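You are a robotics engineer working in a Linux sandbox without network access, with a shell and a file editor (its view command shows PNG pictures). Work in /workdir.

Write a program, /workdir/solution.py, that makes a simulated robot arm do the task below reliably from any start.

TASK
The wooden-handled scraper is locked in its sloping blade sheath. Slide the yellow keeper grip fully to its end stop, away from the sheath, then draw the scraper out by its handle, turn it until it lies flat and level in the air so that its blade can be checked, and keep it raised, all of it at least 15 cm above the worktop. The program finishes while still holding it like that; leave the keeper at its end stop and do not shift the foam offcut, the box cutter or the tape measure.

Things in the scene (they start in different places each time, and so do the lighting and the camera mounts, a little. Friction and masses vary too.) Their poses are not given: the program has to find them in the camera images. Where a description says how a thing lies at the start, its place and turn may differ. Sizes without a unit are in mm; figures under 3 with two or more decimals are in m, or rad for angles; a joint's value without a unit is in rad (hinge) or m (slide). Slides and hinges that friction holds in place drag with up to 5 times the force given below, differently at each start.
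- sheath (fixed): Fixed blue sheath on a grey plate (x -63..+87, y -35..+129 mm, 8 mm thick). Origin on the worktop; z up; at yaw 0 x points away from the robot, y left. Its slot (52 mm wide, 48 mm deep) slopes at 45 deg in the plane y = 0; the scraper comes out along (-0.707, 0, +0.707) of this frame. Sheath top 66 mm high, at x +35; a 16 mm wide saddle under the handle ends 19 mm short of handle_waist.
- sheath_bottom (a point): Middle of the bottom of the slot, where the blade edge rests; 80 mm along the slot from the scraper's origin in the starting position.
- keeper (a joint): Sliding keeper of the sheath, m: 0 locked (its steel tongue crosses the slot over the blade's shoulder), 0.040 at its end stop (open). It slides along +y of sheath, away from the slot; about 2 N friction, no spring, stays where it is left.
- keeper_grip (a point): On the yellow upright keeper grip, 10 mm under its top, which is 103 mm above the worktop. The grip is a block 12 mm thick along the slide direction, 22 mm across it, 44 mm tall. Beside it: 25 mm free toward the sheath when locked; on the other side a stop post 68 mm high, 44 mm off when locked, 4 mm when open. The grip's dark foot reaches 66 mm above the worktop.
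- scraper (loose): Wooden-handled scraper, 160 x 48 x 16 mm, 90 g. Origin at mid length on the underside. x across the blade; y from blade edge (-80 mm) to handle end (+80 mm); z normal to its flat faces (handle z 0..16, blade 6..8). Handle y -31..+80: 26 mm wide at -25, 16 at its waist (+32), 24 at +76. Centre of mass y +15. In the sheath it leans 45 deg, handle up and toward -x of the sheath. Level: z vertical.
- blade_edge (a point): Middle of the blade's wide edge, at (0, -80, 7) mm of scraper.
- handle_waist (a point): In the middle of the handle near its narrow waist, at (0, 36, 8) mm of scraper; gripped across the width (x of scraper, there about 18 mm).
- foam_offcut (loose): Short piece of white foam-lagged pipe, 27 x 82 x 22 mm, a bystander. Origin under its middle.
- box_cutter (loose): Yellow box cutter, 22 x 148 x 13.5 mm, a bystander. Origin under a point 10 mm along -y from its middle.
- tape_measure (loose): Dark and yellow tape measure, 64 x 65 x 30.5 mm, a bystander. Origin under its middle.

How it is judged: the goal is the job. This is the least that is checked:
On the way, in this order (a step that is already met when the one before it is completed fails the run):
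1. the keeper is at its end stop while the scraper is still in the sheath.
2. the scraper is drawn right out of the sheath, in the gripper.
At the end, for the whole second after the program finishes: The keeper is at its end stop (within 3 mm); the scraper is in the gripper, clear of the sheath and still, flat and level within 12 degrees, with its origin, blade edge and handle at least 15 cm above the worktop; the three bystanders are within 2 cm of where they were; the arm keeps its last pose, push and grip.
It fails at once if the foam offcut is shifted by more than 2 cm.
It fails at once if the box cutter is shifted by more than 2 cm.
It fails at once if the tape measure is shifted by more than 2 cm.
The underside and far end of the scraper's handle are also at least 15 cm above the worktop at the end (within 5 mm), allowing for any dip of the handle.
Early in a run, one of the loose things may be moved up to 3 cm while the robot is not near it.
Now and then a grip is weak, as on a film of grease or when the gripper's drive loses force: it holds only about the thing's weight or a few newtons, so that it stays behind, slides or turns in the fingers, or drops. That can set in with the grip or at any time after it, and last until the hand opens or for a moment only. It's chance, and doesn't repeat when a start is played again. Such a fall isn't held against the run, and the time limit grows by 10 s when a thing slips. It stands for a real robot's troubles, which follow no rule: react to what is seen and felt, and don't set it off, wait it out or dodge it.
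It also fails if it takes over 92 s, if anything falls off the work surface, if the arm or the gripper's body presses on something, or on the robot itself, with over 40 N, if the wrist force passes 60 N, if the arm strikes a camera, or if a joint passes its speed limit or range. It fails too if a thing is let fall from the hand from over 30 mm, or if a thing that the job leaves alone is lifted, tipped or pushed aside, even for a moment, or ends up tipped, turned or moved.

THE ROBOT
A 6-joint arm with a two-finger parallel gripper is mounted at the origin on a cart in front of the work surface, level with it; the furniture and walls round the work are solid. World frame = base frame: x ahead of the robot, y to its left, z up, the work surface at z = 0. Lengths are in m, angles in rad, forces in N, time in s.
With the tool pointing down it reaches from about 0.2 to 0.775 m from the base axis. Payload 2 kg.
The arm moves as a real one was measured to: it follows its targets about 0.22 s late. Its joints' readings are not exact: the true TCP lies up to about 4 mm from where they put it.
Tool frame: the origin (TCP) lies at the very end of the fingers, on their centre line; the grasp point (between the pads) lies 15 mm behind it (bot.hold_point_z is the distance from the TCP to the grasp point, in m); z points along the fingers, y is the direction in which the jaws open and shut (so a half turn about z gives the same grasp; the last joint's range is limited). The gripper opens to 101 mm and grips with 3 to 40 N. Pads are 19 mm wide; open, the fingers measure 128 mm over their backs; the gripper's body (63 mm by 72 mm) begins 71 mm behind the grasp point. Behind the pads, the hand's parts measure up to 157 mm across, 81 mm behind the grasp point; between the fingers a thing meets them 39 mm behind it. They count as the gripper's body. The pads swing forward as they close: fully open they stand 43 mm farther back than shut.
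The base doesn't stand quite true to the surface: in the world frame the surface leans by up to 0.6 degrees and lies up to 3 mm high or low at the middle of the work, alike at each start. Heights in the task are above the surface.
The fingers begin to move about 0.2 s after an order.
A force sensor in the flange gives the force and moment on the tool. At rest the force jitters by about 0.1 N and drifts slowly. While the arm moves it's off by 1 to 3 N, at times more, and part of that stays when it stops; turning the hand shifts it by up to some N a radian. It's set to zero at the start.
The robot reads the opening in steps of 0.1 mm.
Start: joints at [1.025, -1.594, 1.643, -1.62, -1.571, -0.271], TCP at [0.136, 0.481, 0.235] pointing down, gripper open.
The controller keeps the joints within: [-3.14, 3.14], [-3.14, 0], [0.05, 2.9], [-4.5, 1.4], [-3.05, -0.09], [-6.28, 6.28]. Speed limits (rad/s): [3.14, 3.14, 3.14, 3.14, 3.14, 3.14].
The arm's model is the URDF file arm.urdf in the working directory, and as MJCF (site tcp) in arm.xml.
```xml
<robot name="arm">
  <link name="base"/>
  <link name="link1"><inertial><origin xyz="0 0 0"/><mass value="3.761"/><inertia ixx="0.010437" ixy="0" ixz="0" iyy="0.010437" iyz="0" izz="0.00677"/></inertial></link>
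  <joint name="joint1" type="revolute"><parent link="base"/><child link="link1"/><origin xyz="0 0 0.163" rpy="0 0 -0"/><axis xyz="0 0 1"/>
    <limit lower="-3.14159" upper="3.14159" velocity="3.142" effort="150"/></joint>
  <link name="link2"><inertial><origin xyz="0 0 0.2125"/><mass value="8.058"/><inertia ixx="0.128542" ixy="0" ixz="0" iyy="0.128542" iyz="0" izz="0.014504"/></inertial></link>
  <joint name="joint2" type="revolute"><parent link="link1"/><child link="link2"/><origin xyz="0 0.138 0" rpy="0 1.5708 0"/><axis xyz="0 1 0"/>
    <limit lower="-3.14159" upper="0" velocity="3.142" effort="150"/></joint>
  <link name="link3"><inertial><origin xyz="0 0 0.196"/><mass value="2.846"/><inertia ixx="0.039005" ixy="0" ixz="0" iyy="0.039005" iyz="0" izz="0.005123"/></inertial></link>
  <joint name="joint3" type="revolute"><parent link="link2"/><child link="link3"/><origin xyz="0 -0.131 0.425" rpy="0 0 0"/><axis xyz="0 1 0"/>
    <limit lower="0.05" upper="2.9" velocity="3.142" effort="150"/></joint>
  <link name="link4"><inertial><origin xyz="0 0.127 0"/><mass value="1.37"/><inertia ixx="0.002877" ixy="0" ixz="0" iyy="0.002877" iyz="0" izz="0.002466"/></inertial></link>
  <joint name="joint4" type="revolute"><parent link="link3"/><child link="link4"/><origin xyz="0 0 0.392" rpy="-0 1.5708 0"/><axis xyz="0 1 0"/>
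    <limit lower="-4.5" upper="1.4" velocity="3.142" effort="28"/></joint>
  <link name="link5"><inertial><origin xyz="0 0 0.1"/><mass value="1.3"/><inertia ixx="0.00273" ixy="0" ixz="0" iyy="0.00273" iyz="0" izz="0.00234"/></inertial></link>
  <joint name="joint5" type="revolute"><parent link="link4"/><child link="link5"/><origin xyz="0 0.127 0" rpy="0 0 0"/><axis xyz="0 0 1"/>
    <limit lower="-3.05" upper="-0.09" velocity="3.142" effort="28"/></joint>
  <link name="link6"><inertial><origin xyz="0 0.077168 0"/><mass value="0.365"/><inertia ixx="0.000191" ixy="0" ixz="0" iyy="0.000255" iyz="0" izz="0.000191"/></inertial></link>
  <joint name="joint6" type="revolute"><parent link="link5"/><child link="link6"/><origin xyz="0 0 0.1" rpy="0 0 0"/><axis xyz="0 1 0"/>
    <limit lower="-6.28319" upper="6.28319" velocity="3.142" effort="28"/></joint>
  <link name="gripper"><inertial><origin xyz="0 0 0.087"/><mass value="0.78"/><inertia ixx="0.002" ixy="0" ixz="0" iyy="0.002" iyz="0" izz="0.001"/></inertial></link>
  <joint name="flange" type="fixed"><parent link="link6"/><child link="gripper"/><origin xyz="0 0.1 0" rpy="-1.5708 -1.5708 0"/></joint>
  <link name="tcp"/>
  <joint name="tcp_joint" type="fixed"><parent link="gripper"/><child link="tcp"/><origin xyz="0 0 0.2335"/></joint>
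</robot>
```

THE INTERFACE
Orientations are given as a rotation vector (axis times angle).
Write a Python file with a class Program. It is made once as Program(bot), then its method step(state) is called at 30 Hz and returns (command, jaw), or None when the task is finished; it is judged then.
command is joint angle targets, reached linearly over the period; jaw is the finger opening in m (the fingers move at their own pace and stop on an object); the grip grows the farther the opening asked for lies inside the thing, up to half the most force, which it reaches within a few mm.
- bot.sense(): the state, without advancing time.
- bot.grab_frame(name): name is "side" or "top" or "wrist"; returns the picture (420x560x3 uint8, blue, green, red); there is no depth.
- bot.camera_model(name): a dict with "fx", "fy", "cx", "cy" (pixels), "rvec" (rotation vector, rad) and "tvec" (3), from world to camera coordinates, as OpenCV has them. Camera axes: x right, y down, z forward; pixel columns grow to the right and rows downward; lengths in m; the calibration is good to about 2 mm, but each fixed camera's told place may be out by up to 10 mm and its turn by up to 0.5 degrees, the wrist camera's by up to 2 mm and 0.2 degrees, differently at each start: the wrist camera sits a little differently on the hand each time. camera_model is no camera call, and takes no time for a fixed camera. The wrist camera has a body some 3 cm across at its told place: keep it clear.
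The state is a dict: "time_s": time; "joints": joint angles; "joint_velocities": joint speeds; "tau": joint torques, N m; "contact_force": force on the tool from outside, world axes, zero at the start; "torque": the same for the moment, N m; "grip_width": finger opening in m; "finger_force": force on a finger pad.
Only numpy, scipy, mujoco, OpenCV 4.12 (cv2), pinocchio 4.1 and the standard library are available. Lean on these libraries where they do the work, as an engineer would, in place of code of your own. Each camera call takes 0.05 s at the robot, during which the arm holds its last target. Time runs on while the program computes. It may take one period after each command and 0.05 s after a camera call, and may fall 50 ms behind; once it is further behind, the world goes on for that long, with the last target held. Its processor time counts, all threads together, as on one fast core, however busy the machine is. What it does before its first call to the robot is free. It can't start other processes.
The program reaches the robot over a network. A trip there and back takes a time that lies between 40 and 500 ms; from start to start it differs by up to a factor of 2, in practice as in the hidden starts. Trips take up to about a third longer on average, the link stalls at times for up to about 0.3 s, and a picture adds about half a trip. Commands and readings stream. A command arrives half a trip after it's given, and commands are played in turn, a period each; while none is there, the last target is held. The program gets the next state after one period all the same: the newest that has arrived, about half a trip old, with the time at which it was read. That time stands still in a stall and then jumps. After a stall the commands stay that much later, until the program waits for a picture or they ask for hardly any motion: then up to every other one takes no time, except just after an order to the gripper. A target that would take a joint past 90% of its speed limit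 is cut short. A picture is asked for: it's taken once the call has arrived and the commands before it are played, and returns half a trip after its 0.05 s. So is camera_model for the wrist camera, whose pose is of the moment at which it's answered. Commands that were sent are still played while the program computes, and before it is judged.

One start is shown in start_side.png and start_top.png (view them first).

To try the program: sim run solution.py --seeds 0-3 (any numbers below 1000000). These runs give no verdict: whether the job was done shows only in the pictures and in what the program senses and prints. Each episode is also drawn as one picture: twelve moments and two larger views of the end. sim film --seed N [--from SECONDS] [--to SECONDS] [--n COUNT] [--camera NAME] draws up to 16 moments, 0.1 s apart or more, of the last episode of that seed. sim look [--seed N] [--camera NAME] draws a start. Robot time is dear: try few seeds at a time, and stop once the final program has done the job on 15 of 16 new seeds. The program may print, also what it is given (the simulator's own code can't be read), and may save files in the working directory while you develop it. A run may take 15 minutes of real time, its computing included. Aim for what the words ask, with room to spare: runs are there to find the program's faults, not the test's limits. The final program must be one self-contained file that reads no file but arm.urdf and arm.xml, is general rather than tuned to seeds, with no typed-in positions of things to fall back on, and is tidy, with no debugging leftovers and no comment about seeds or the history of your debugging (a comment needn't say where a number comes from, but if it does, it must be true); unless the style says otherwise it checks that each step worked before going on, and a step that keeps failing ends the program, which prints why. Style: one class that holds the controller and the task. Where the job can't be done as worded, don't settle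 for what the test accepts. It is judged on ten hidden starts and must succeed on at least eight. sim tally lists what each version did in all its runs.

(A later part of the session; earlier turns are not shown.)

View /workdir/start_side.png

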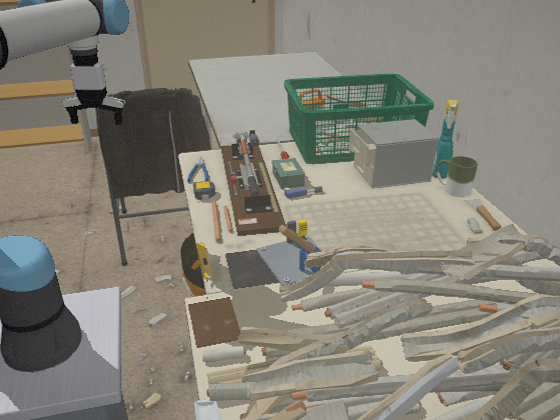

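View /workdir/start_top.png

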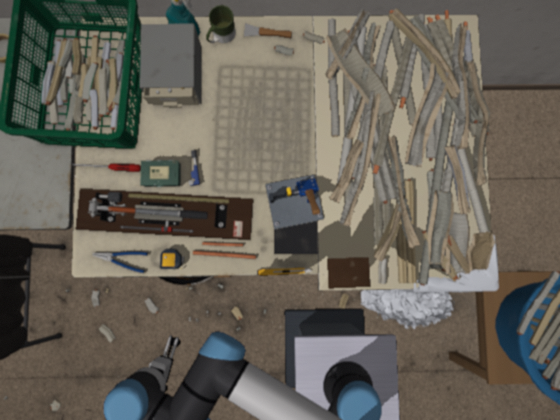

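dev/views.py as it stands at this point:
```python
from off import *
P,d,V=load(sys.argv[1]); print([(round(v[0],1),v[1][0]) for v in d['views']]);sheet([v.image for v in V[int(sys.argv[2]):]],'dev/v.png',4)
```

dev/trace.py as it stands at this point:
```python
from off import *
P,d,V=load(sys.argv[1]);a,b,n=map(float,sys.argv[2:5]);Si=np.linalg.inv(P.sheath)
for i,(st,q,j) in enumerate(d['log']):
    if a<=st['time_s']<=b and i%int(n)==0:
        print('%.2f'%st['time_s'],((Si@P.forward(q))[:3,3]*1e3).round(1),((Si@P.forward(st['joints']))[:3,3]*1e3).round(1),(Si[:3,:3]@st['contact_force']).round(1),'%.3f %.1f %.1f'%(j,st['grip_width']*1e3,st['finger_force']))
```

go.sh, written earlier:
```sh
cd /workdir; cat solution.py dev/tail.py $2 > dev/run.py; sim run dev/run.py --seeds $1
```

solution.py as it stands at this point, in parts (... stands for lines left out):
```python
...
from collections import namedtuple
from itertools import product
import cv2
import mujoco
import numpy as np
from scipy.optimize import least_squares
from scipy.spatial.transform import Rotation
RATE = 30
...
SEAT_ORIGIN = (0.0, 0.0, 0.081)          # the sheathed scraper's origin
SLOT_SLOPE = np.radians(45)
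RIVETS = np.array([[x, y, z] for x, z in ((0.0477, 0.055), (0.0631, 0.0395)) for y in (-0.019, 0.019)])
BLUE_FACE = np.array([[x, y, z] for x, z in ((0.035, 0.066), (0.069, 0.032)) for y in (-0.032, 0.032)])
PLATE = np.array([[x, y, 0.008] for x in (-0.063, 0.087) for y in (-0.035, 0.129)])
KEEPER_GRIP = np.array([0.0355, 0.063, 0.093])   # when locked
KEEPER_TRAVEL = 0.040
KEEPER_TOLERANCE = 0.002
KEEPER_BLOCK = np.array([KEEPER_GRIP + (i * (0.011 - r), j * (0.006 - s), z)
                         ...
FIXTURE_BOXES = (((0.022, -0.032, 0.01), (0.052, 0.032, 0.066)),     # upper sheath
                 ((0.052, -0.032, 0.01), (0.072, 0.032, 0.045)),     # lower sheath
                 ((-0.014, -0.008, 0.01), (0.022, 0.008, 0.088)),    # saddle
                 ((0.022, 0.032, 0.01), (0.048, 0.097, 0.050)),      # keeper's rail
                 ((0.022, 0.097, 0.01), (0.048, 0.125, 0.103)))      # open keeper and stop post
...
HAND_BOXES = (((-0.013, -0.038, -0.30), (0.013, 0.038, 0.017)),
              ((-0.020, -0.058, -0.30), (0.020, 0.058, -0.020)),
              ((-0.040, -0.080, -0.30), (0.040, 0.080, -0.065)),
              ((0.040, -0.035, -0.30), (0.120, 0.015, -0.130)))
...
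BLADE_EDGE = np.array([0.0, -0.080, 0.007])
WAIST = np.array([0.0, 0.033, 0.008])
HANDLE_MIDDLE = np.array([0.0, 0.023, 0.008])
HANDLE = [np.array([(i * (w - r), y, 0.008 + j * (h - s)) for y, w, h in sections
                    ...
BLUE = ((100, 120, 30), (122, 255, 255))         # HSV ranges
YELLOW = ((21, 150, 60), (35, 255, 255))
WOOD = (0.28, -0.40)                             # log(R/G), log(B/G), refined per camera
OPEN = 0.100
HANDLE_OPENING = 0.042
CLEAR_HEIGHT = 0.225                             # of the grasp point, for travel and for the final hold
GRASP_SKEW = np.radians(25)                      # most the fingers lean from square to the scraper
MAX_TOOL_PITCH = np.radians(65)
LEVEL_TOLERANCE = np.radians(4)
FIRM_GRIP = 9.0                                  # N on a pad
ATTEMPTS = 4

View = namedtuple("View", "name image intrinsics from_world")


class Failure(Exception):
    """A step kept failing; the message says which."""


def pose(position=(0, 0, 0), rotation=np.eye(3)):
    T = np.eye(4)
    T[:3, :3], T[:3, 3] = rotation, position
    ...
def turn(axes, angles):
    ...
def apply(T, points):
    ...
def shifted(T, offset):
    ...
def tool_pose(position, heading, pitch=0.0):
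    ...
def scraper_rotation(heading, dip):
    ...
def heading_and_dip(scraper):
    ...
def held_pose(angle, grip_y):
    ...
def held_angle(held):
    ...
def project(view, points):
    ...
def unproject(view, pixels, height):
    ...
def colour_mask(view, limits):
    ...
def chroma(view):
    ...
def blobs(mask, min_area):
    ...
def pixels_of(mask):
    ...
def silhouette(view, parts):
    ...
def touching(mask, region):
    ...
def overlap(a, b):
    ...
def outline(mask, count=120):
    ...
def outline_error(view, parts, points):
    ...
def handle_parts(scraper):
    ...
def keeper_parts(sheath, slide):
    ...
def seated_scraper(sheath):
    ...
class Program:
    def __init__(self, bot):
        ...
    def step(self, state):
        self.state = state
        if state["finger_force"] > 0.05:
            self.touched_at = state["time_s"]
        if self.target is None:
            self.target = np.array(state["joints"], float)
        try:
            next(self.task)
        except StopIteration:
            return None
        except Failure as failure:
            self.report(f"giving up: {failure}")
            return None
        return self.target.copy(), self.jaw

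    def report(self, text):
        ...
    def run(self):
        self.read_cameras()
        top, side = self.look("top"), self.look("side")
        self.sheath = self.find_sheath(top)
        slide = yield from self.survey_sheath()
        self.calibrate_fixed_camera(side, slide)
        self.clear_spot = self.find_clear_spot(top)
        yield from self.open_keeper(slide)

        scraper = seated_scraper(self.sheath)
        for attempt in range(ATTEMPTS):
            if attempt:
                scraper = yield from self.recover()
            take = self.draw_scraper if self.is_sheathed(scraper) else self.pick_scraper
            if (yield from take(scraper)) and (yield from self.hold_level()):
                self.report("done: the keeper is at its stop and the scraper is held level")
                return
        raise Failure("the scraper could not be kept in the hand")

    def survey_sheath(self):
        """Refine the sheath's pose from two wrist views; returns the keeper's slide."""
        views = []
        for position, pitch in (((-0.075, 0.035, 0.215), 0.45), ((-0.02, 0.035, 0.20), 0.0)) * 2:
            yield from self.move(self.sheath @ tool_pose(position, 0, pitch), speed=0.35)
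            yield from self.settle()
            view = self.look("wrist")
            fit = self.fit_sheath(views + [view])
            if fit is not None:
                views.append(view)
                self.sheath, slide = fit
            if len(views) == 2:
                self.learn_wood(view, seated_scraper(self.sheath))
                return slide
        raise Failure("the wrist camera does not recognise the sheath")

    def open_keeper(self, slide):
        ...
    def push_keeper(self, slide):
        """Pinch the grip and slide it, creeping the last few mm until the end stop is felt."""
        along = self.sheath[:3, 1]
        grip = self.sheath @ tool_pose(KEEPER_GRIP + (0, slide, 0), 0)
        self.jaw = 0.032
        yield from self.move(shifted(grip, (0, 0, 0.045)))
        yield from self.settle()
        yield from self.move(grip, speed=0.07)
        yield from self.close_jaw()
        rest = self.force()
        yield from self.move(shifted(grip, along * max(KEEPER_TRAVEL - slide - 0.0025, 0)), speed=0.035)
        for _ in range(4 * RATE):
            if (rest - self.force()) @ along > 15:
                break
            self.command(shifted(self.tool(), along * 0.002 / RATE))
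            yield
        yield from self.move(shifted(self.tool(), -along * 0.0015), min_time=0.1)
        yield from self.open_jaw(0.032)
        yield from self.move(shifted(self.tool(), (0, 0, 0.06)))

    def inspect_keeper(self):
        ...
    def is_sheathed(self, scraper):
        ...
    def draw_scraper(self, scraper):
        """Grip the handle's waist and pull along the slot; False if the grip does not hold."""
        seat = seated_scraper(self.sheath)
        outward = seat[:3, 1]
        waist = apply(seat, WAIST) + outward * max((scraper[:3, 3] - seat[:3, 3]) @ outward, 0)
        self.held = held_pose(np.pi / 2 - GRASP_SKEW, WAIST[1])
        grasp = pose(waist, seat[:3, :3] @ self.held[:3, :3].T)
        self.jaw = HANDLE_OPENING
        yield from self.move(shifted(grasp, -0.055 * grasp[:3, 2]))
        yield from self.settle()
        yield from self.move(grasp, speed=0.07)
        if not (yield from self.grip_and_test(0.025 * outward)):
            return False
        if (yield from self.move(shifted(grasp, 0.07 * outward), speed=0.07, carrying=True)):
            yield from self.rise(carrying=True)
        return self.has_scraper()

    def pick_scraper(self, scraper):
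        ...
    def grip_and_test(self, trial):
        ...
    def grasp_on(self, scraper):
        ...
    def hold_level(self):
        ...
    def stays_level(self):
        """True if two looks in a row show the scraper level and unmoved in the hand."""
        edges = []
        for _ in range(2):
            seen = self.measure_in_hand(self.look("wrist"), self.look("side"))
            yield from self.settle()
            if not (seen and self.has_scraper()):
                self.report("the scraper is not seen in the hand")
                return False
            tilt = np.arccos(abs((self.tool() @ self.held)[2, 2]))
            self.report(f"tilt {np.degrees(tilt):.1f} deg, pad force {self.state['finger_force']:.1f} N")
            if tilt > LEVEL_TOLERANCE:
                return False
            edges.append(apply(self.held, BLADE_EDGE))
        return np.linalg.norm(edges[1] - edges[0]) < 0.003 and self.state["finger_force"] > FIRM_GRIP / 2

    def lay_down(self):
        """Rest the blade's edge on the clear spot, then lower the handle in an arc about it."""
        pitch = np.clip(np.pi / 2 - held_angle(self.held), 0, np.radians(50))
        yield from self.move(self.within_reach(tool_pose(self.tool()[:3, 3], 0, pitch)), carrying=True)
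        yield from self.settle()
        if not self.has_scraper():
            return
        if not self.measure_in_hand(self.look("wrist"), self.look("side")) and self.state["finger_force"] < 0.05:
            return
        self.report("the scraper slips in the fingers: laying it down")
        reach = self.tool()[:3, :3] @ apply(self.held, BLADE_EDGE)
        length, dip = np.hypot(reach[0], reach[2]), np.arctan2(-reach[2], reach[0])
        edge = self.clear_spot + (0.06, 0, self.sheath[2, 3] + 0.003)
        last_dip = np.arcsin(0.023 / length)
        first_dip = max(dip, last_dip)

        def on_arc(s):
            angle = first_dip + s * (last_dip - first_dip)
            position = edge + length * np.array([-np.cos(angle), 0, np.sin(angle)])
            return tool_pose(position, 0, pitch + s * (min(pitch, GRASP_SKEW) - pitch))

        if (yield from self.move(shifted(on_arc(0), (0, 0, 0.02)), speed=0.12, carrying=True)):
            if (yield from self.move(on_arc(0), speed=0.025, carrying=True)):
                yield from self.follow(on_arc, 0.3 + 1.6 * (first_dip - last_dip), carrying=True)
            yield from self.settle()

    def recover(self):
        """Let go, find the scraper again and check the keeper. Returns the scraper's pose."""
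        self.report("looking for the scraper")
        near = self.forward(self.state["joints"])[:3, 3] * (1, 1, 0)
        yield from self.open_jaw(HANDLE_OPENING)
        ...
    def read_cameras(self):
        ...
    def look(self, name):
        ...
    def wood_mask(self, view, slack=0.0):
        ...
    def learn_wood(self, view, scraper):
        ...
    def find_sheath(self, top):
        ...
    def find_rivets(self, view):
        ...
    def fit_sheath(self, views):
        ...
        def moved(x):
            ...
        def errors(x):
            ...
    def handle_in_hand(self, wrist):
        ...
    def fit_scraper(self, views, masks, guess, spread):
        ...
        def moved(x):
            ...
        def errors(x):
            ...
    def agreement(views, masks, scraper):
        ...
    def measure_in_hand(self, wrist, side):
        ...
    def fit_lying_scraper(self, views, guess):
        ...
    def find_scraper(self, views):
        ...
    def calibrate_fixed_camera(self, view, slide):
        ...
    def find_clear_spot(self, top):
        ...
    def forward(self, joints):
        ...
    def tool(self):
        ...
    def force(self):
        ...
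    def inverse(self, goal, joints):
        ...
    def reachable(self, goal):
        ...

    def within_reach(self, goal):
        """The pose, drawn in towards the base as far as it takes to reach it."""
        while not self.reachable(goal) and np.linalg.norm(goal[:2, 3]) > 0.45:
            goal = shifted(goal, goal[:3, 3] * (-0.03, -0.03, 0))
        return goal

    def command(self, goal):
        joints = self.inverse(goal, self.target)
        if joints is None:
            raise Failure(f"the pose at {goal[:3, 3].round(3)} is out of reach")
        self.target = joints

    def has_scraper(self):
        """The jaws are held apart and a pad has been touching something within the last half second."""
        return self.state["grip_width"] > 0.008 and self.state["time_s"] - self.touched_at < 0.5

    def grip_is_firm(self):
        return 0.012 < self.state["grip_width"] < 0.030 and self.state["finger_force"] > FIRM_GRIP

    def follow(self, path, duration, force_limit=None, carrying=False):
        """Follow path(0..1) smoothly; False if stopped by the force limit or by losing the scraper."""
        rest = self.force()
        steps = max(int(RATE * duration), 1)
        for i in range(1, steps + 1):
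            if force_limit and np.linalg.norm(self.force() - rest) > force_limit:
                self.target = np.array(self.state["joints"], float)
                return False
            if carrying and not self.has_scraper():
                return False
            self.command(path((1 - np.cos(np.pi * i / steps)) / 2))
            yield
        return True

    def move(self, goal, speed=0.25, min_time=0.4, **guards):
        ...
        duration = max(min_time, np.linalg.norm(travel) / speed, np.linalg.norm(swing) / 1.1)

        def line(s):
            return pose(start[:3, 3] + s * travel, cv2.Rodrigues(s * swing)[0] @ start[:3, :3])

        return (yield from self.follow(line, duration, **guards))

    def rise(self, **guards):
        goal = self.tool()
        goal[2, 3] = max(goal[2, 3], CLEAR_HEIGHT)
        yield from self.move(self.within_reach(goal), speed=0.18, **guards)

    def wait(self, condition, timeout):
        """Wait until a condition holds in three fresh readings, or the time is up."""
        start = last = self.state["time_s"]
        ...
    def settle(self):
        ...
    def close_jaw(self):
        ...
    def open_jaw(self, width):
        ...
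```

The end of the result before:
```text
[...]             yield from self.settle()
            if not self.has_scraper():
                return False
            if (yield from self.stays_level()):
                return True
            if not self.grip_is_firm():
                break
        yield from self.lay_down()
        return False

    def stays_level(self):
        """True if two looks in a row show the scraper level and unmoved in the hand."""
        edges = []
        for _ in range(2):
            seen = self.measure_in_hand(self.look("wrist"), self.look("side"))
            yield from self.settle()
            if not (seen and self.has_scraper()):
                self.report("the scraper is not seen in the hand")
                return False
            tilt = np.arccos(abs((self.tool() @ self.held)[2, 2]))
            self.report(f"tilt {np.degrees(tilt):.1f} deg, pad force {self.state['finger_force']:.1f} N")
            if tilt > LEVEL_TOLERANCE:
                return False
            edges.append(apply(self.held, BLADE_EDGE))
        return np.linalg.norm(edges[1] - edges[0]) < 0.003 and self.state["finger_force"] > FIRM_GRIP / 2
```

```bash
cd /workdir; (cat dev/inj.py; cat <<'E'
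FAULTS={23901:(0,99,.002),22451:(1.9,.6,.006),23224:(2.9,.6,.006),23009:(999,0,0)}
_R=Program
class Program(_R):
    steep=False
    def hold_level(s):
        if s.f[0]==999 and not s.steep:
            s.steep=True
            yield from s.move(tool_pose((*s.clear_spot[:2],CLEAR_HEIGHT),0,0),carrying=True)
            global held_angle
            real=held_angle; held_angle=lambda h: np.pi/2
            clip=np.clip
            class N:
                def __getattr__(_,a): return getattr(_np,a)
                def clip(_,x,lo,hi): return -0.45 if np.ndim(x)==0 else clip(x,lo,hi)
            globals()['np']=N()
            yield from s.lay_down()
            globals()['np']=_np; held_angle=real
            s.look('wrist');s.look('side')
            return False
        return (yield from super().hold_level())
import numpy as _np
E
) > dev/i.py; bash dev/go.sh 2-5 dev/i.py
```

```text
seed 2: ran (41.52 s, 0.11 s of it while the program computed)
  peaks (forces smoothed over 0.04 s; joint_speed as a share of its limit): {'wrist_N': 19.05, 'joint_speed': 0.55}
  printed:
     18.3 s  keeper at 39.6 mm
    fault (0, 99, 0.002)
     25.3 s  the grip does not hold (pad force 0.5 N)
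     38.3 s  tilt 0.4 deg, pad force 17.9 N
     39.8 s  tilt 0.5 deg, pad force 17.9 N
     39.8 s  done: the keeper is at its stop and the scraper is held level
    log 23901 sheath [ 0.598   0.1174 -0.0025] -0.071 spot [0.718 0.35  0.   ]
seed 3: ran (52.82 s, 0.23 s of it while the program computed)
  peaks (forces smoothed over 0.04 s; joint_speed as a share of its limit): {'wrist_N': 19.07, 'joint_speed': 0.71}
  printed:
     17.9 s  keeper at 39.3 mm
    fault (1.9, 0.6, 0.006)
     28.3 s  looking for the scraper
     49.7 s  tilt 2.7 deg, pad force 17.5 N
     51.1 s  tilt 2.7 deg, pad force 17.5 N
     51.1 s  done: the keeper is at its stop and the scraper is held level
    log 22451 sheath [ 0.4979  0.0836 -0.0029] 0.25 spot [0.726 0.133 0.   ]
seed 4: ran (47.48 s, 0.2 s of it while the program computed)
  peaks (forces smoothed over 0.04 s; joint_speed as a share of its limit): {'wrist_N': 18.39, 'joint_speed': 0.55}
  printed:
     16.2 s  keeper at 39.9 mm
    fault (2.9, 0.6, 0.006)
     26.3 s  looking for the scraper
     44.7 s  tilt 3.5 deg, pad force 17.5 N
     45.9 s  tilt 3.6 deg, pad force 17.5 N
     45.9 s  done: the keeper is at its stop and the scraper is held level
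    log 23224 sheath [ 0.6075  0.1066 -0.0024] 0.023 spot [0.718 0.348 0.   ]
seed 5: ran (29.06 s, 0.11 s of it while the program computed)
  peaks (forces smoothed over 0.04 s; joint_speed as a share of its limit): {'wrist_N': 13.87, 'joint_speed': 0.58}
  printed:
     15.4 s  keeper at 40.0 mm
    fault (999, 0, 0)
     25.5 s  the scraper slips in the fingers: laying it down
     27.5 s  giving up: the pose at [0.717 0.147 0.11 ] is out of reach
    log 23009 sheath [ 0.5122  0.0914 -0.0018] 0.027 spot [0.728 0.147 0.   ]
seed 2 drawn, picture: /workdir/pics/film_30_2.png
seed 3 drawn, picture: /workdir/pics/film_30_3.png
seed 4 drawn, picture: /workdir/pics/film_30_4.png
seed 5 drawn, picture: /workdir/pics/film_30_5.png
4 run
```

```bash
cd /workdir; python dev/views.py 22451 7; sed -i 's/return -0.45 if/return -0.15 if/; s/^_R=Program/_R=Program; GRASP_SKEW=np.radians(45)/; s/globals()\[.np.\]=_np;/globals().update(np=_np,GRASP_SKEW=.436);/' dev/i.py; bash dev/go.sh 5 dev/i.py; sim film --seed 5 --from 25 --to 34 --n 12 --camera side; python dev/trace.py 23009 27 34 8
```

View /workdir/dev/v.png

```text
[(0.0, 'top'), (0.0, 'side'), (4.0, 'wrist'), (6.3, 'wrist'), (17.9, 'wrist'), (22.7, 'wrist'), (24.8, 'wrist'), (31.7, 'wrist'), (34.1, 'wrist'), (36.6, 'wrist'), (41.6, 'wrist'), (43.7, 'wrist'), (48.2, 'wrist'), (48.2, 'side'), (49.7, 'wrist'), (49.7, 'side')]
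seed 5: ran (51.18 s, 0.17 s of it while the program computed)
  peaks (forces smoothed over 0.04 s; joint_speed as a share of its limit): {'wrist_N': 13.87, 'joint_speed': 0.77}
  printed:
     15.5 s  keeper at 39.9 mm
    fault (999, 0, 0)
     25.4 s  the scraper slips in the fingers: laying it down
     30.1 s  looking for the scraper
     48.6 s  tilt 0.3 deg, pad force 17.3 N
     49.6 s  tilt 0.5 deg, pad force 17.3 N
     49.6 s  done: the keeper is at its stop and the scraper is held level
    log 23009 sheath [ 0.5122  0.0914 -0.0018] 0.027 spot [0.728 0.147 0.   ]
seed 5 drawn, picture: /workdir/pics/film_31_5.png
1 run
picture: /workdir/pics/part_0_5.png
27.05 [211.4  49.5 118.5] [216.3  49.4 199.5] [ 5.2 -2.1 -1. ] 0.000 18.1 17.4
27.31 [211.3  49.5 113. ] [214.1  49.5 155.1] [ 4.3 -1.1 -1.1] 0.000 18.1 17.4
27.58 [211.3  49.5 103.8] [211.7  49.5 122. ] [ 4.3 -1.8 -1.2] 0.000 18.1 17.4
27.84 [211.3  49.5  95.9] [211.3  49.5 113. ] [ 3.9 -1.7 -1.1] 0.000 18.1 17.4
28.10 [209.1  49.6  93.5] [211.3  49.5 104.2] [ 4.4 -1.7 -0.8] 0.000 18.1 17.4
28.37 [198.3  49.9  84.3] [211.2  49.5  96.9] [ 4.1 -1.3 -0.7] 0.000 18.1 17.4
28.63 [183.9  50.3  67.3] [208.1  49.6  92.9] [ 3.8 -1.   0.5] 0.000 18.1 17.1
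28.91 [172.8  50.6  47. ] [198.   49.9  83.6] [ 4.1 -1.3  0.8] 0.000 18.0 17.2
29.18 [167.5  50.7  31. ] [184.3  50.3  66.7] [ 3.2 -1.8  0.4] 0.000 18.0 17.2
29.44 [166.3  50.8  26. ] [173.8  50.6  47.8] [ 3.7 -1.   0.2] 0.000 17.9 17.2
29.71 [166.3  50.8  26. ] [168.1  50.7  32.4] [ 3.6 -1.6  0.5] 0.000 17.9 17.2
29.98 [166.3  50.8  26. ] [166.5  50.7  26.8] [ 4.2 -1.9  0.5] 0.000 17.9 17.2
31.13 [166.3  50.8  26. ] [166.3  50.8  26. ] [ 4.2 -1.4  0.3] 0.042 17.9 17.2
31.41 [166.3  50.8  26. ] [166.3  50.7  26. ] [ 4.3 -1.3  0.4] 0.042 17.9 17.3
31.68 [166.3  50.8  26. ] [166.3  50.8  26. ] [ 4.3 -1.5  0.6] 0.042 37.7 0.0
31.93 [170.   50.7  50.7] [166.3  50.8  26. ] [ 4.4 -1.4  0.3] 0.042 42.0 0.0
32.22 [173.8  50.6  77.8] [166.3  50.8  26.7] [ 4.7 -1.1 -0.4] 0.042 42.0 0.0
32.48 [173.8  50.6 127.7] [170.5  50.6  51.9] [ 4.  -1.1 -0.3] 0.042 42.0 0.0
32.74 [173.8  50.6 199.4] [173.4  50.6  79.2] [ 4.1 -1.3 -1.9] 0.042 42.0 0.0
33.01 [172.7  50.1 227.2] [174.4  50.5 129.3] [ 4.6 -1.2 -1.1] 0.100 42.0 0.0
33.28 [101.9  17.9 256. ] [175.   50.5 196.3] [ 4.8 -1.3 -0. ] 0.100 42.0 0.0
33.54 [  5.  -26.2 295.3] [167.7  47.1 225.5] [ 5.7 -1.4 -0.4] 0.100 46.0 0.0
33.80 [-11.1 -33.5 301.8] [106.6  15.3 261.6] [ 2.5 -3.3  1.3] 0.100 78.7 0.0
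```

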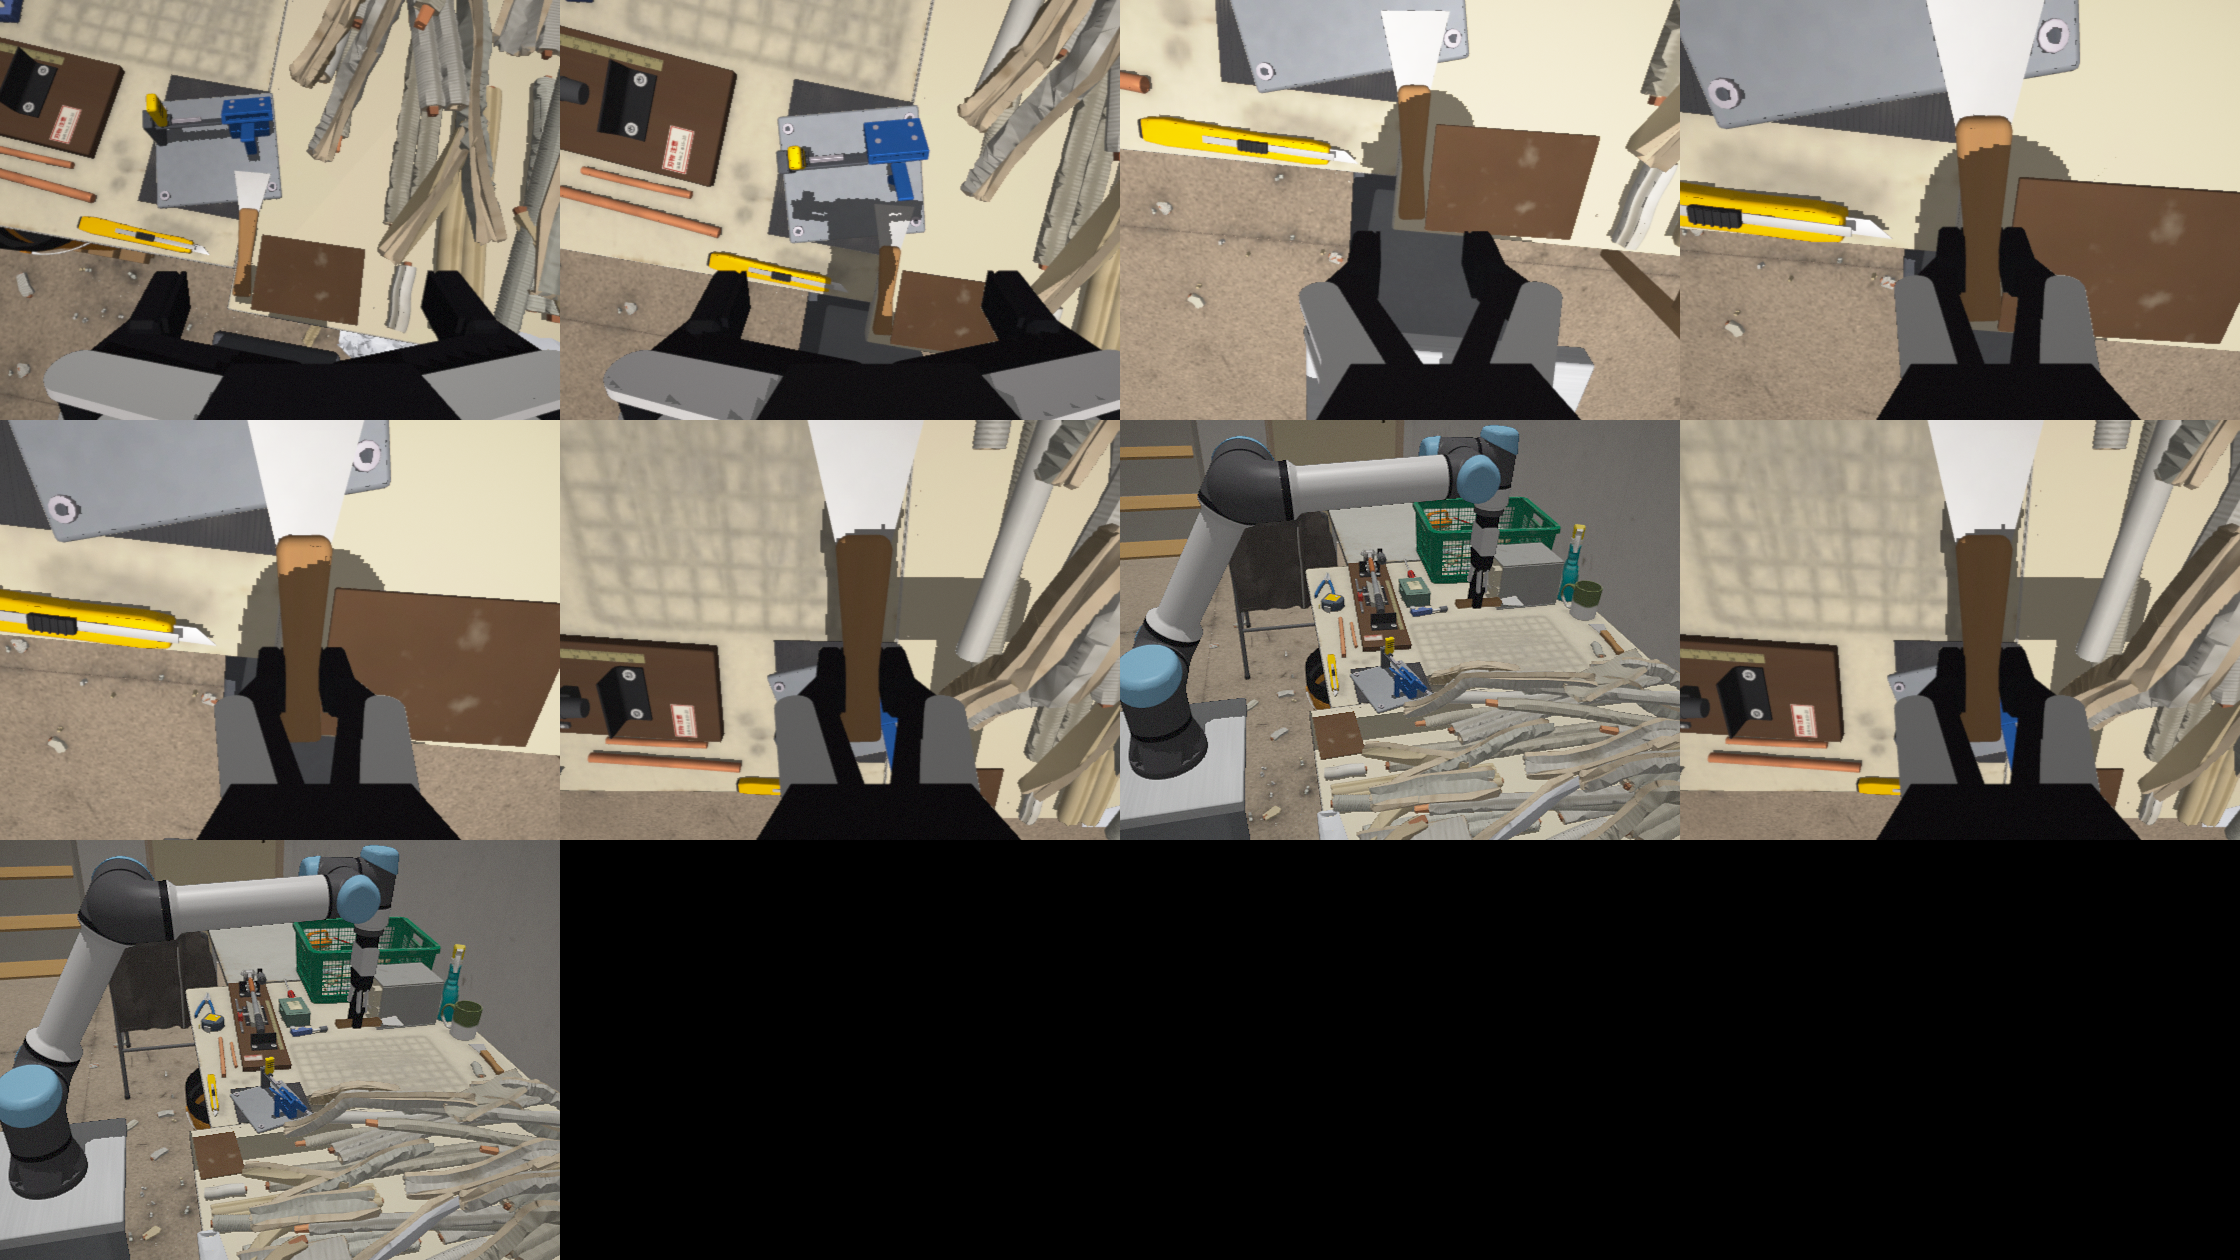

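```bash
cd /workdir; python - <<'E'
s=open('solution.py').read()
def rep(a,b,c=1):
    global s
    assert a in s,a
    s=s.replace(a,b)
def between(a,b,new):
    global s
    i=s.index(a);j=s.index(b,i);s=s[:i]+new+s[j:]
between("class Failure","def pose(","")
rep("except Failure as failure","except RuntimeError as failure");rep("raise Failure(","raise RuntimeError(")
rep("""carrying=True)):
            yield from self.rise(carrying=True)
        return self.has_scraper()
""","""carrying=True)):
            # Rising over the sheath takes the scraper away from the bench's front edge.
            yield from self.rise(0.04 * self.sheath[:3, 0], carrying=True)
        return self.has_scraper()
""")
rep("""    def rise(self, **guards):
        goal = self.tool()
""","""    def rise(self, offset=(0, 0, 0), **guards):
        goal = shifted(self.tool(), offset)
""")
rep("RATE = 30\n","RATE = 30\nMAX_JOINT_SPEED = 2.0                            # rad/s\n")
between("    def command(self, goal):","    def has_scraper",'''    def command(self, goal):
        """Step to a nearby tool pose: one period, or more if a joint would be too fast."""
        joints = self.inverse(goal, self.target)
        if joints is None:
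            raise RuntimeError(f"the pose at {goal[:3, 3].round(3)} is out of reach")
        periods = 1 + int(np.abs(joints - self.target).max() * RATE / MAX_JOINT_SPEED)
        for target in np.linspace(self.target, joints, periods + 1)[1:]:
            self.target = target
            yield

''')
rep("""            self.command(path((1 - np.cos(np.pi * i / steps)) / 2))
            yield
""","""            yield from self.command(path((1 - np.cos(np.pi * i / steps)) / 2))
""")
rep("""            self.command(shifted(self.tool(), along * 0.002 / RATE))
            yield
""","""            yield from self.command(shifted(self.tool(), along * 0.002 / RATE))
""")
rep("""        if not self.measure_in_hand(self.look("wrist"), self.look("side")) and self.state["finger_force"] < 0.05:
            return
""","""        self.measure_in_hand(self.look("wrist"), self.look("side"))
""")
open('solution.py','w').write(s)
E
python -m pyflakes solution.py 2>&1 | head; awk 'length>115' solution.py; sed -n 1,130p solution.py; sim run solution.py --seeds 100-103
```

```text
"""Unlock the sheath's keeper, draw the scraper and hold it level in the air.

Poses are 4x4 matrices in the world frame. The task is a generator that yields once per
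control period. A tool pose places the grasp point, not the TCP.
"""
from collections import namedtuple
from itertools import product

import cv2
import mujoco
import numpy as np
from scipy.optimize import least_squares
from scipy.spatial.transform import Rotation

RATE = 30
MAX_JOINT_SPEED = 2.0                            # rad/s

# Sheath frame, m.
SEAT_ORIGIN = (0.0, 0.0, 0.081)          # the sheathed scraper's origin
SLOT_SLOPE = np.radians(45)
RIVETS = np.array([[x, y, z] for x, z in ((0.0477, 0.055), (0.0631, 0.0395)) for y in (-0.019, 0.019)])
BLUE_FACE = np.array([[x, y, z] for x, z in ((0.035, 0.066), (0.069, 0.032)) for y in (-0.032, 0.032)])
PLATE = np.array([[x, y, 0.008] for x in (-0.063, 0.087) for y in (-0.035, 0.129)])
KEEPER_GRIP = np.array([0.0355, 0.063, 0.093])   # when locked
KEEPER_TRAVEL = 0.040
KEEPER_TOLERANCE = 0.002
KEEPER_BLOCK = np.array([KEEPER_GRIP + (i * (0.011 - r), j * (0.006 - s), z)
                         for i in (-1, 1) for j in (-1, 1)
                         for r, s, z in ((0, 0.002, -0.028), (0.002, 0, -0.028), (0, 0.002, 0.008),
                                         (0.002, 0, 0.008), (0.002, 0.002, 0.010))])
FIXTURE_BOXES = (((0.022, -0.032, 0.01), (0.052, 0.032, 0.066)),     # upper sheath
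                 ((0.052, -0.032, 0.01), (0.072, 0.032, 0.045)),     # lower sheath
                 ((-0.014, -0.008, 0.01), (0.022, 0.008, 0.088)),    # saddle
                 ((0.022, 0.032, 0.01), (0.048, 0.097, 0.050)),      # keeper's rail
                 ((0.022, 0.097, 0.01), (0.048, 0.125, 0.103)))      # open keeper and stop post

# Tool frame, m: room for the fingers, the hand and the camera on their way to a grasp.
HAND_BOXES = (((-0.013, -0.038, -0.30), (0.013, 0.038, 0.017)),
              ((-0.020, -0.058, -0.30), (0.020, 0.058, -0.020)),
              ((-0.040, -0.080, -0.30), (0.040, 0.080, -0.065)),
              ((0.040, -0.035, -0.30), (0.120, 0.015, -0.130)))

# Scraper frame, m. The handle, as the cameras see it, is two convex parts that meet at the waist.
BLADE_EDGE = np.array([0.0, -0.080, 0.007])
WAIST = np.array([0.0, 0.033, 0.008])
HANDLE_MIDDLE = np.array([0.0, 0.023, 0.008])
HANDLE = [np.array([(i * (w - r), y, 0.008 + j * (h - s)) for y, w, h in sections
                    for i in (-1, 1) for j in (-1, 1) for r, s in ((0, 0.0027), (0.0027, 0))])
          for sections in (((-0.0315, 0.0105, 0.0062), (-0.029, 0.012, 0.0077), (0.032, 0.0081, 0.0077)),
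                           ((0.032, 0.0081, 0.0077), (0.0762, 0.0112, 0.0077), (0.0777, 0.0097, 0.0062)))]

BLUE = ((100, 120, 30), (122, 255, 255))         # HSV ranges
YELLOW = ((21, 150, 60), (35, 255, 255))
WOOD = (0.28, -0.40)                             # log(R/G), log(B/G), refined per camera

OPEN = 0.100
HANDLE_OPENING = 0.042
CLEAR_HEIGHT = 0.225                             # of the grasp point, for travel and for the final hold
GRASP_SKEW = np.radians(25)                      # most the fingers lean from square to the scraper
MAX_TOOL_PITCH = np.radians(65)
LEVEL_TOLERANCE = np.radians(4)
FIRM_GRIP = 9.0                                  # N on a pad
ATTEMPTS = 4

View = namedtuple("View", "name image intrinsics from_world")


def pose(position=(0, 0, 0), rotation=np.eye(3)):
    T = np.eye(4)
    T[:3, :3], T[:3, 3] = rotation, position
    return T


def turn(axes, angles):
    return Rotation.from_euler(axes, angles).as_matrix()


def apply(T, points):
    return np.asarray(points) @ T[:3, :3].T + T[:3, 3]


def shifted(T, offset):
    return pose(T[:3, 3] + offset, T[:3, :3])


def tool_pose(position, heading, pitch=0.0):
    """Fingers down, camera on the side of `heading`; `pitch` swings the fingertips that way."""
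    return pose(position, turn("ZY", (heading, -pitch)) @ np.diag([1.0, -1.0, -1.0]))


def scraper_rotation(heading, dip):
    """The blade points to `heading`, `dip` below the horizontal."""
    return turn("ZYZ", (heading, dip, np.pi / 2))


def heading_and_dip(scraper):
    x, y, z = -scraper[:3, 1]
    return np.arctan2(y, x), np.arctan2(-z, np.hypot(x, y))


def held_pose(angle, grip_y):
    """Scraper in the tool frame: held at `grip_y`, its blade `angle` from the fingers towards the camera."""
    rotation = np.diag([1.0, -1.0, -1.0]) @ scraper_rotation(0, np.pi / 2 - angle)
    return pose(-rotation @ (0, grip_y, WAIST[2]), rotation)


def held_angle(held):
    return np.arctan2(-held[0, 1], -held[2, 1])


def project(view, points):
    p = apply(view.from_world, points)
    return p[..., :2] / np.maximum(p[..., 2:], 0.02) * view.intrinsics[:2] + view.intrinsics[2:]


def unproject(view, pixels, height):
    """Where the rays through pixels meet a horizontal plane."""
    camera = np.linalg.inv(view.from_world)
    xy = (np.asarray(pixels, float) - view.intrinsics[2:]) / view.intrinsics[:2]
    rays = np.concatenate([xy, np.ones_like(xy[..., :1])], axis=-1) @ camera[:3, :3].T
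    return camera[:3, 3] + rays * (height - camera[2, 3]) / rays[..., 2:]


def colour_mask(view, limits):
    return cv2.inRange(cv2.cvtColor(view.image, cv2.COLOR_BGR2HSV), *limits) // 255


def chroma(view):
    log = np.log(cv2.GaussianBlur(view.image.astype(np.float32), (0, 0), 0.6) + 2)
    return log[..., [2, 0]] - log[..., [1]]
seed 100: ran (32.87 s, 0.12 s of it while the program computed)
  peaks (forces smoothed over 0.04 s; joint_speed as a share of its limit): {'wrist_N': 22.58, 'joint_speed': 0.36}
  printed:
     18.9 s  keeper at 39.7 mm
     30.0 s  tilt 1.4 deg, pad force 17.5 N
     31.2 s  tilt 1.4 deg, pad force 17.5 N
     31.2 s  done: the keeper is at its stop and the scraper is held level
seed 101: ran (32.06 s, 0.12 s of it while the program computed)
  peaks (forces smoothed over 0.04 s; joint_speed as a share of its limit): {'wrist_N': 18.96, 'joint_speed': 0.39}
  printed:
     17.4 s  keeper at 39.5 mm
     29.1 s  tilt 1.5 deg, pad force 18.1 N
     30.4 s  tilt 1.3 deg, pad force 18.1 N
     30.4 s  done: the keeper is at its stop and the scraper is held level
seed 102: ran (29.02 s, 0.11 s of it while the program computed)
  peaks (forces smoothed over 0.04 s; joint_speed as a share of its limit): {'wrist_N': 18.35, 'joint_speed': 0.39}
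  printed:
     15.8 s  keeper at 39.0 mm
     26.4 s  tilt 1.0 deg, pad force 17.4 N
     27.5 s  tilt 0.9 deg, pad force 17.4 N
     27.5 s  done: the keeper is at its stop and the scraper is held level
seed 103: ran (36.55 s, 0.22 s of it while the program computed)
  peaks (forces smoothed over 0.04 s; joint_speed as a share of its limit): {'wrist_N': 16.3, 'joint_speed': 0.48}
  printed:
     16.7 s  keeper at 45.9 mm
     22.9 s  the grip does not hold (pad force 3.8 N)
     33.8 s  tilt 2.9 deg, pad force 17.4 N
     35.0 s  tilt 2.4 deg, pad force 17.4 N
     35.0 s  done: the keeper is at its stop and the scraper is held level
seed 100 drawn, picture: /workdir/pics/film_35_100.png
seed 101 drawn, picture: /workdir/pics/film_35_101.png
seed 102 drawn, picture: /workdir/pics/film_35_102.png
seed 103 drawn, picture: /workdir/pics/film_35_103.png
4 run
```

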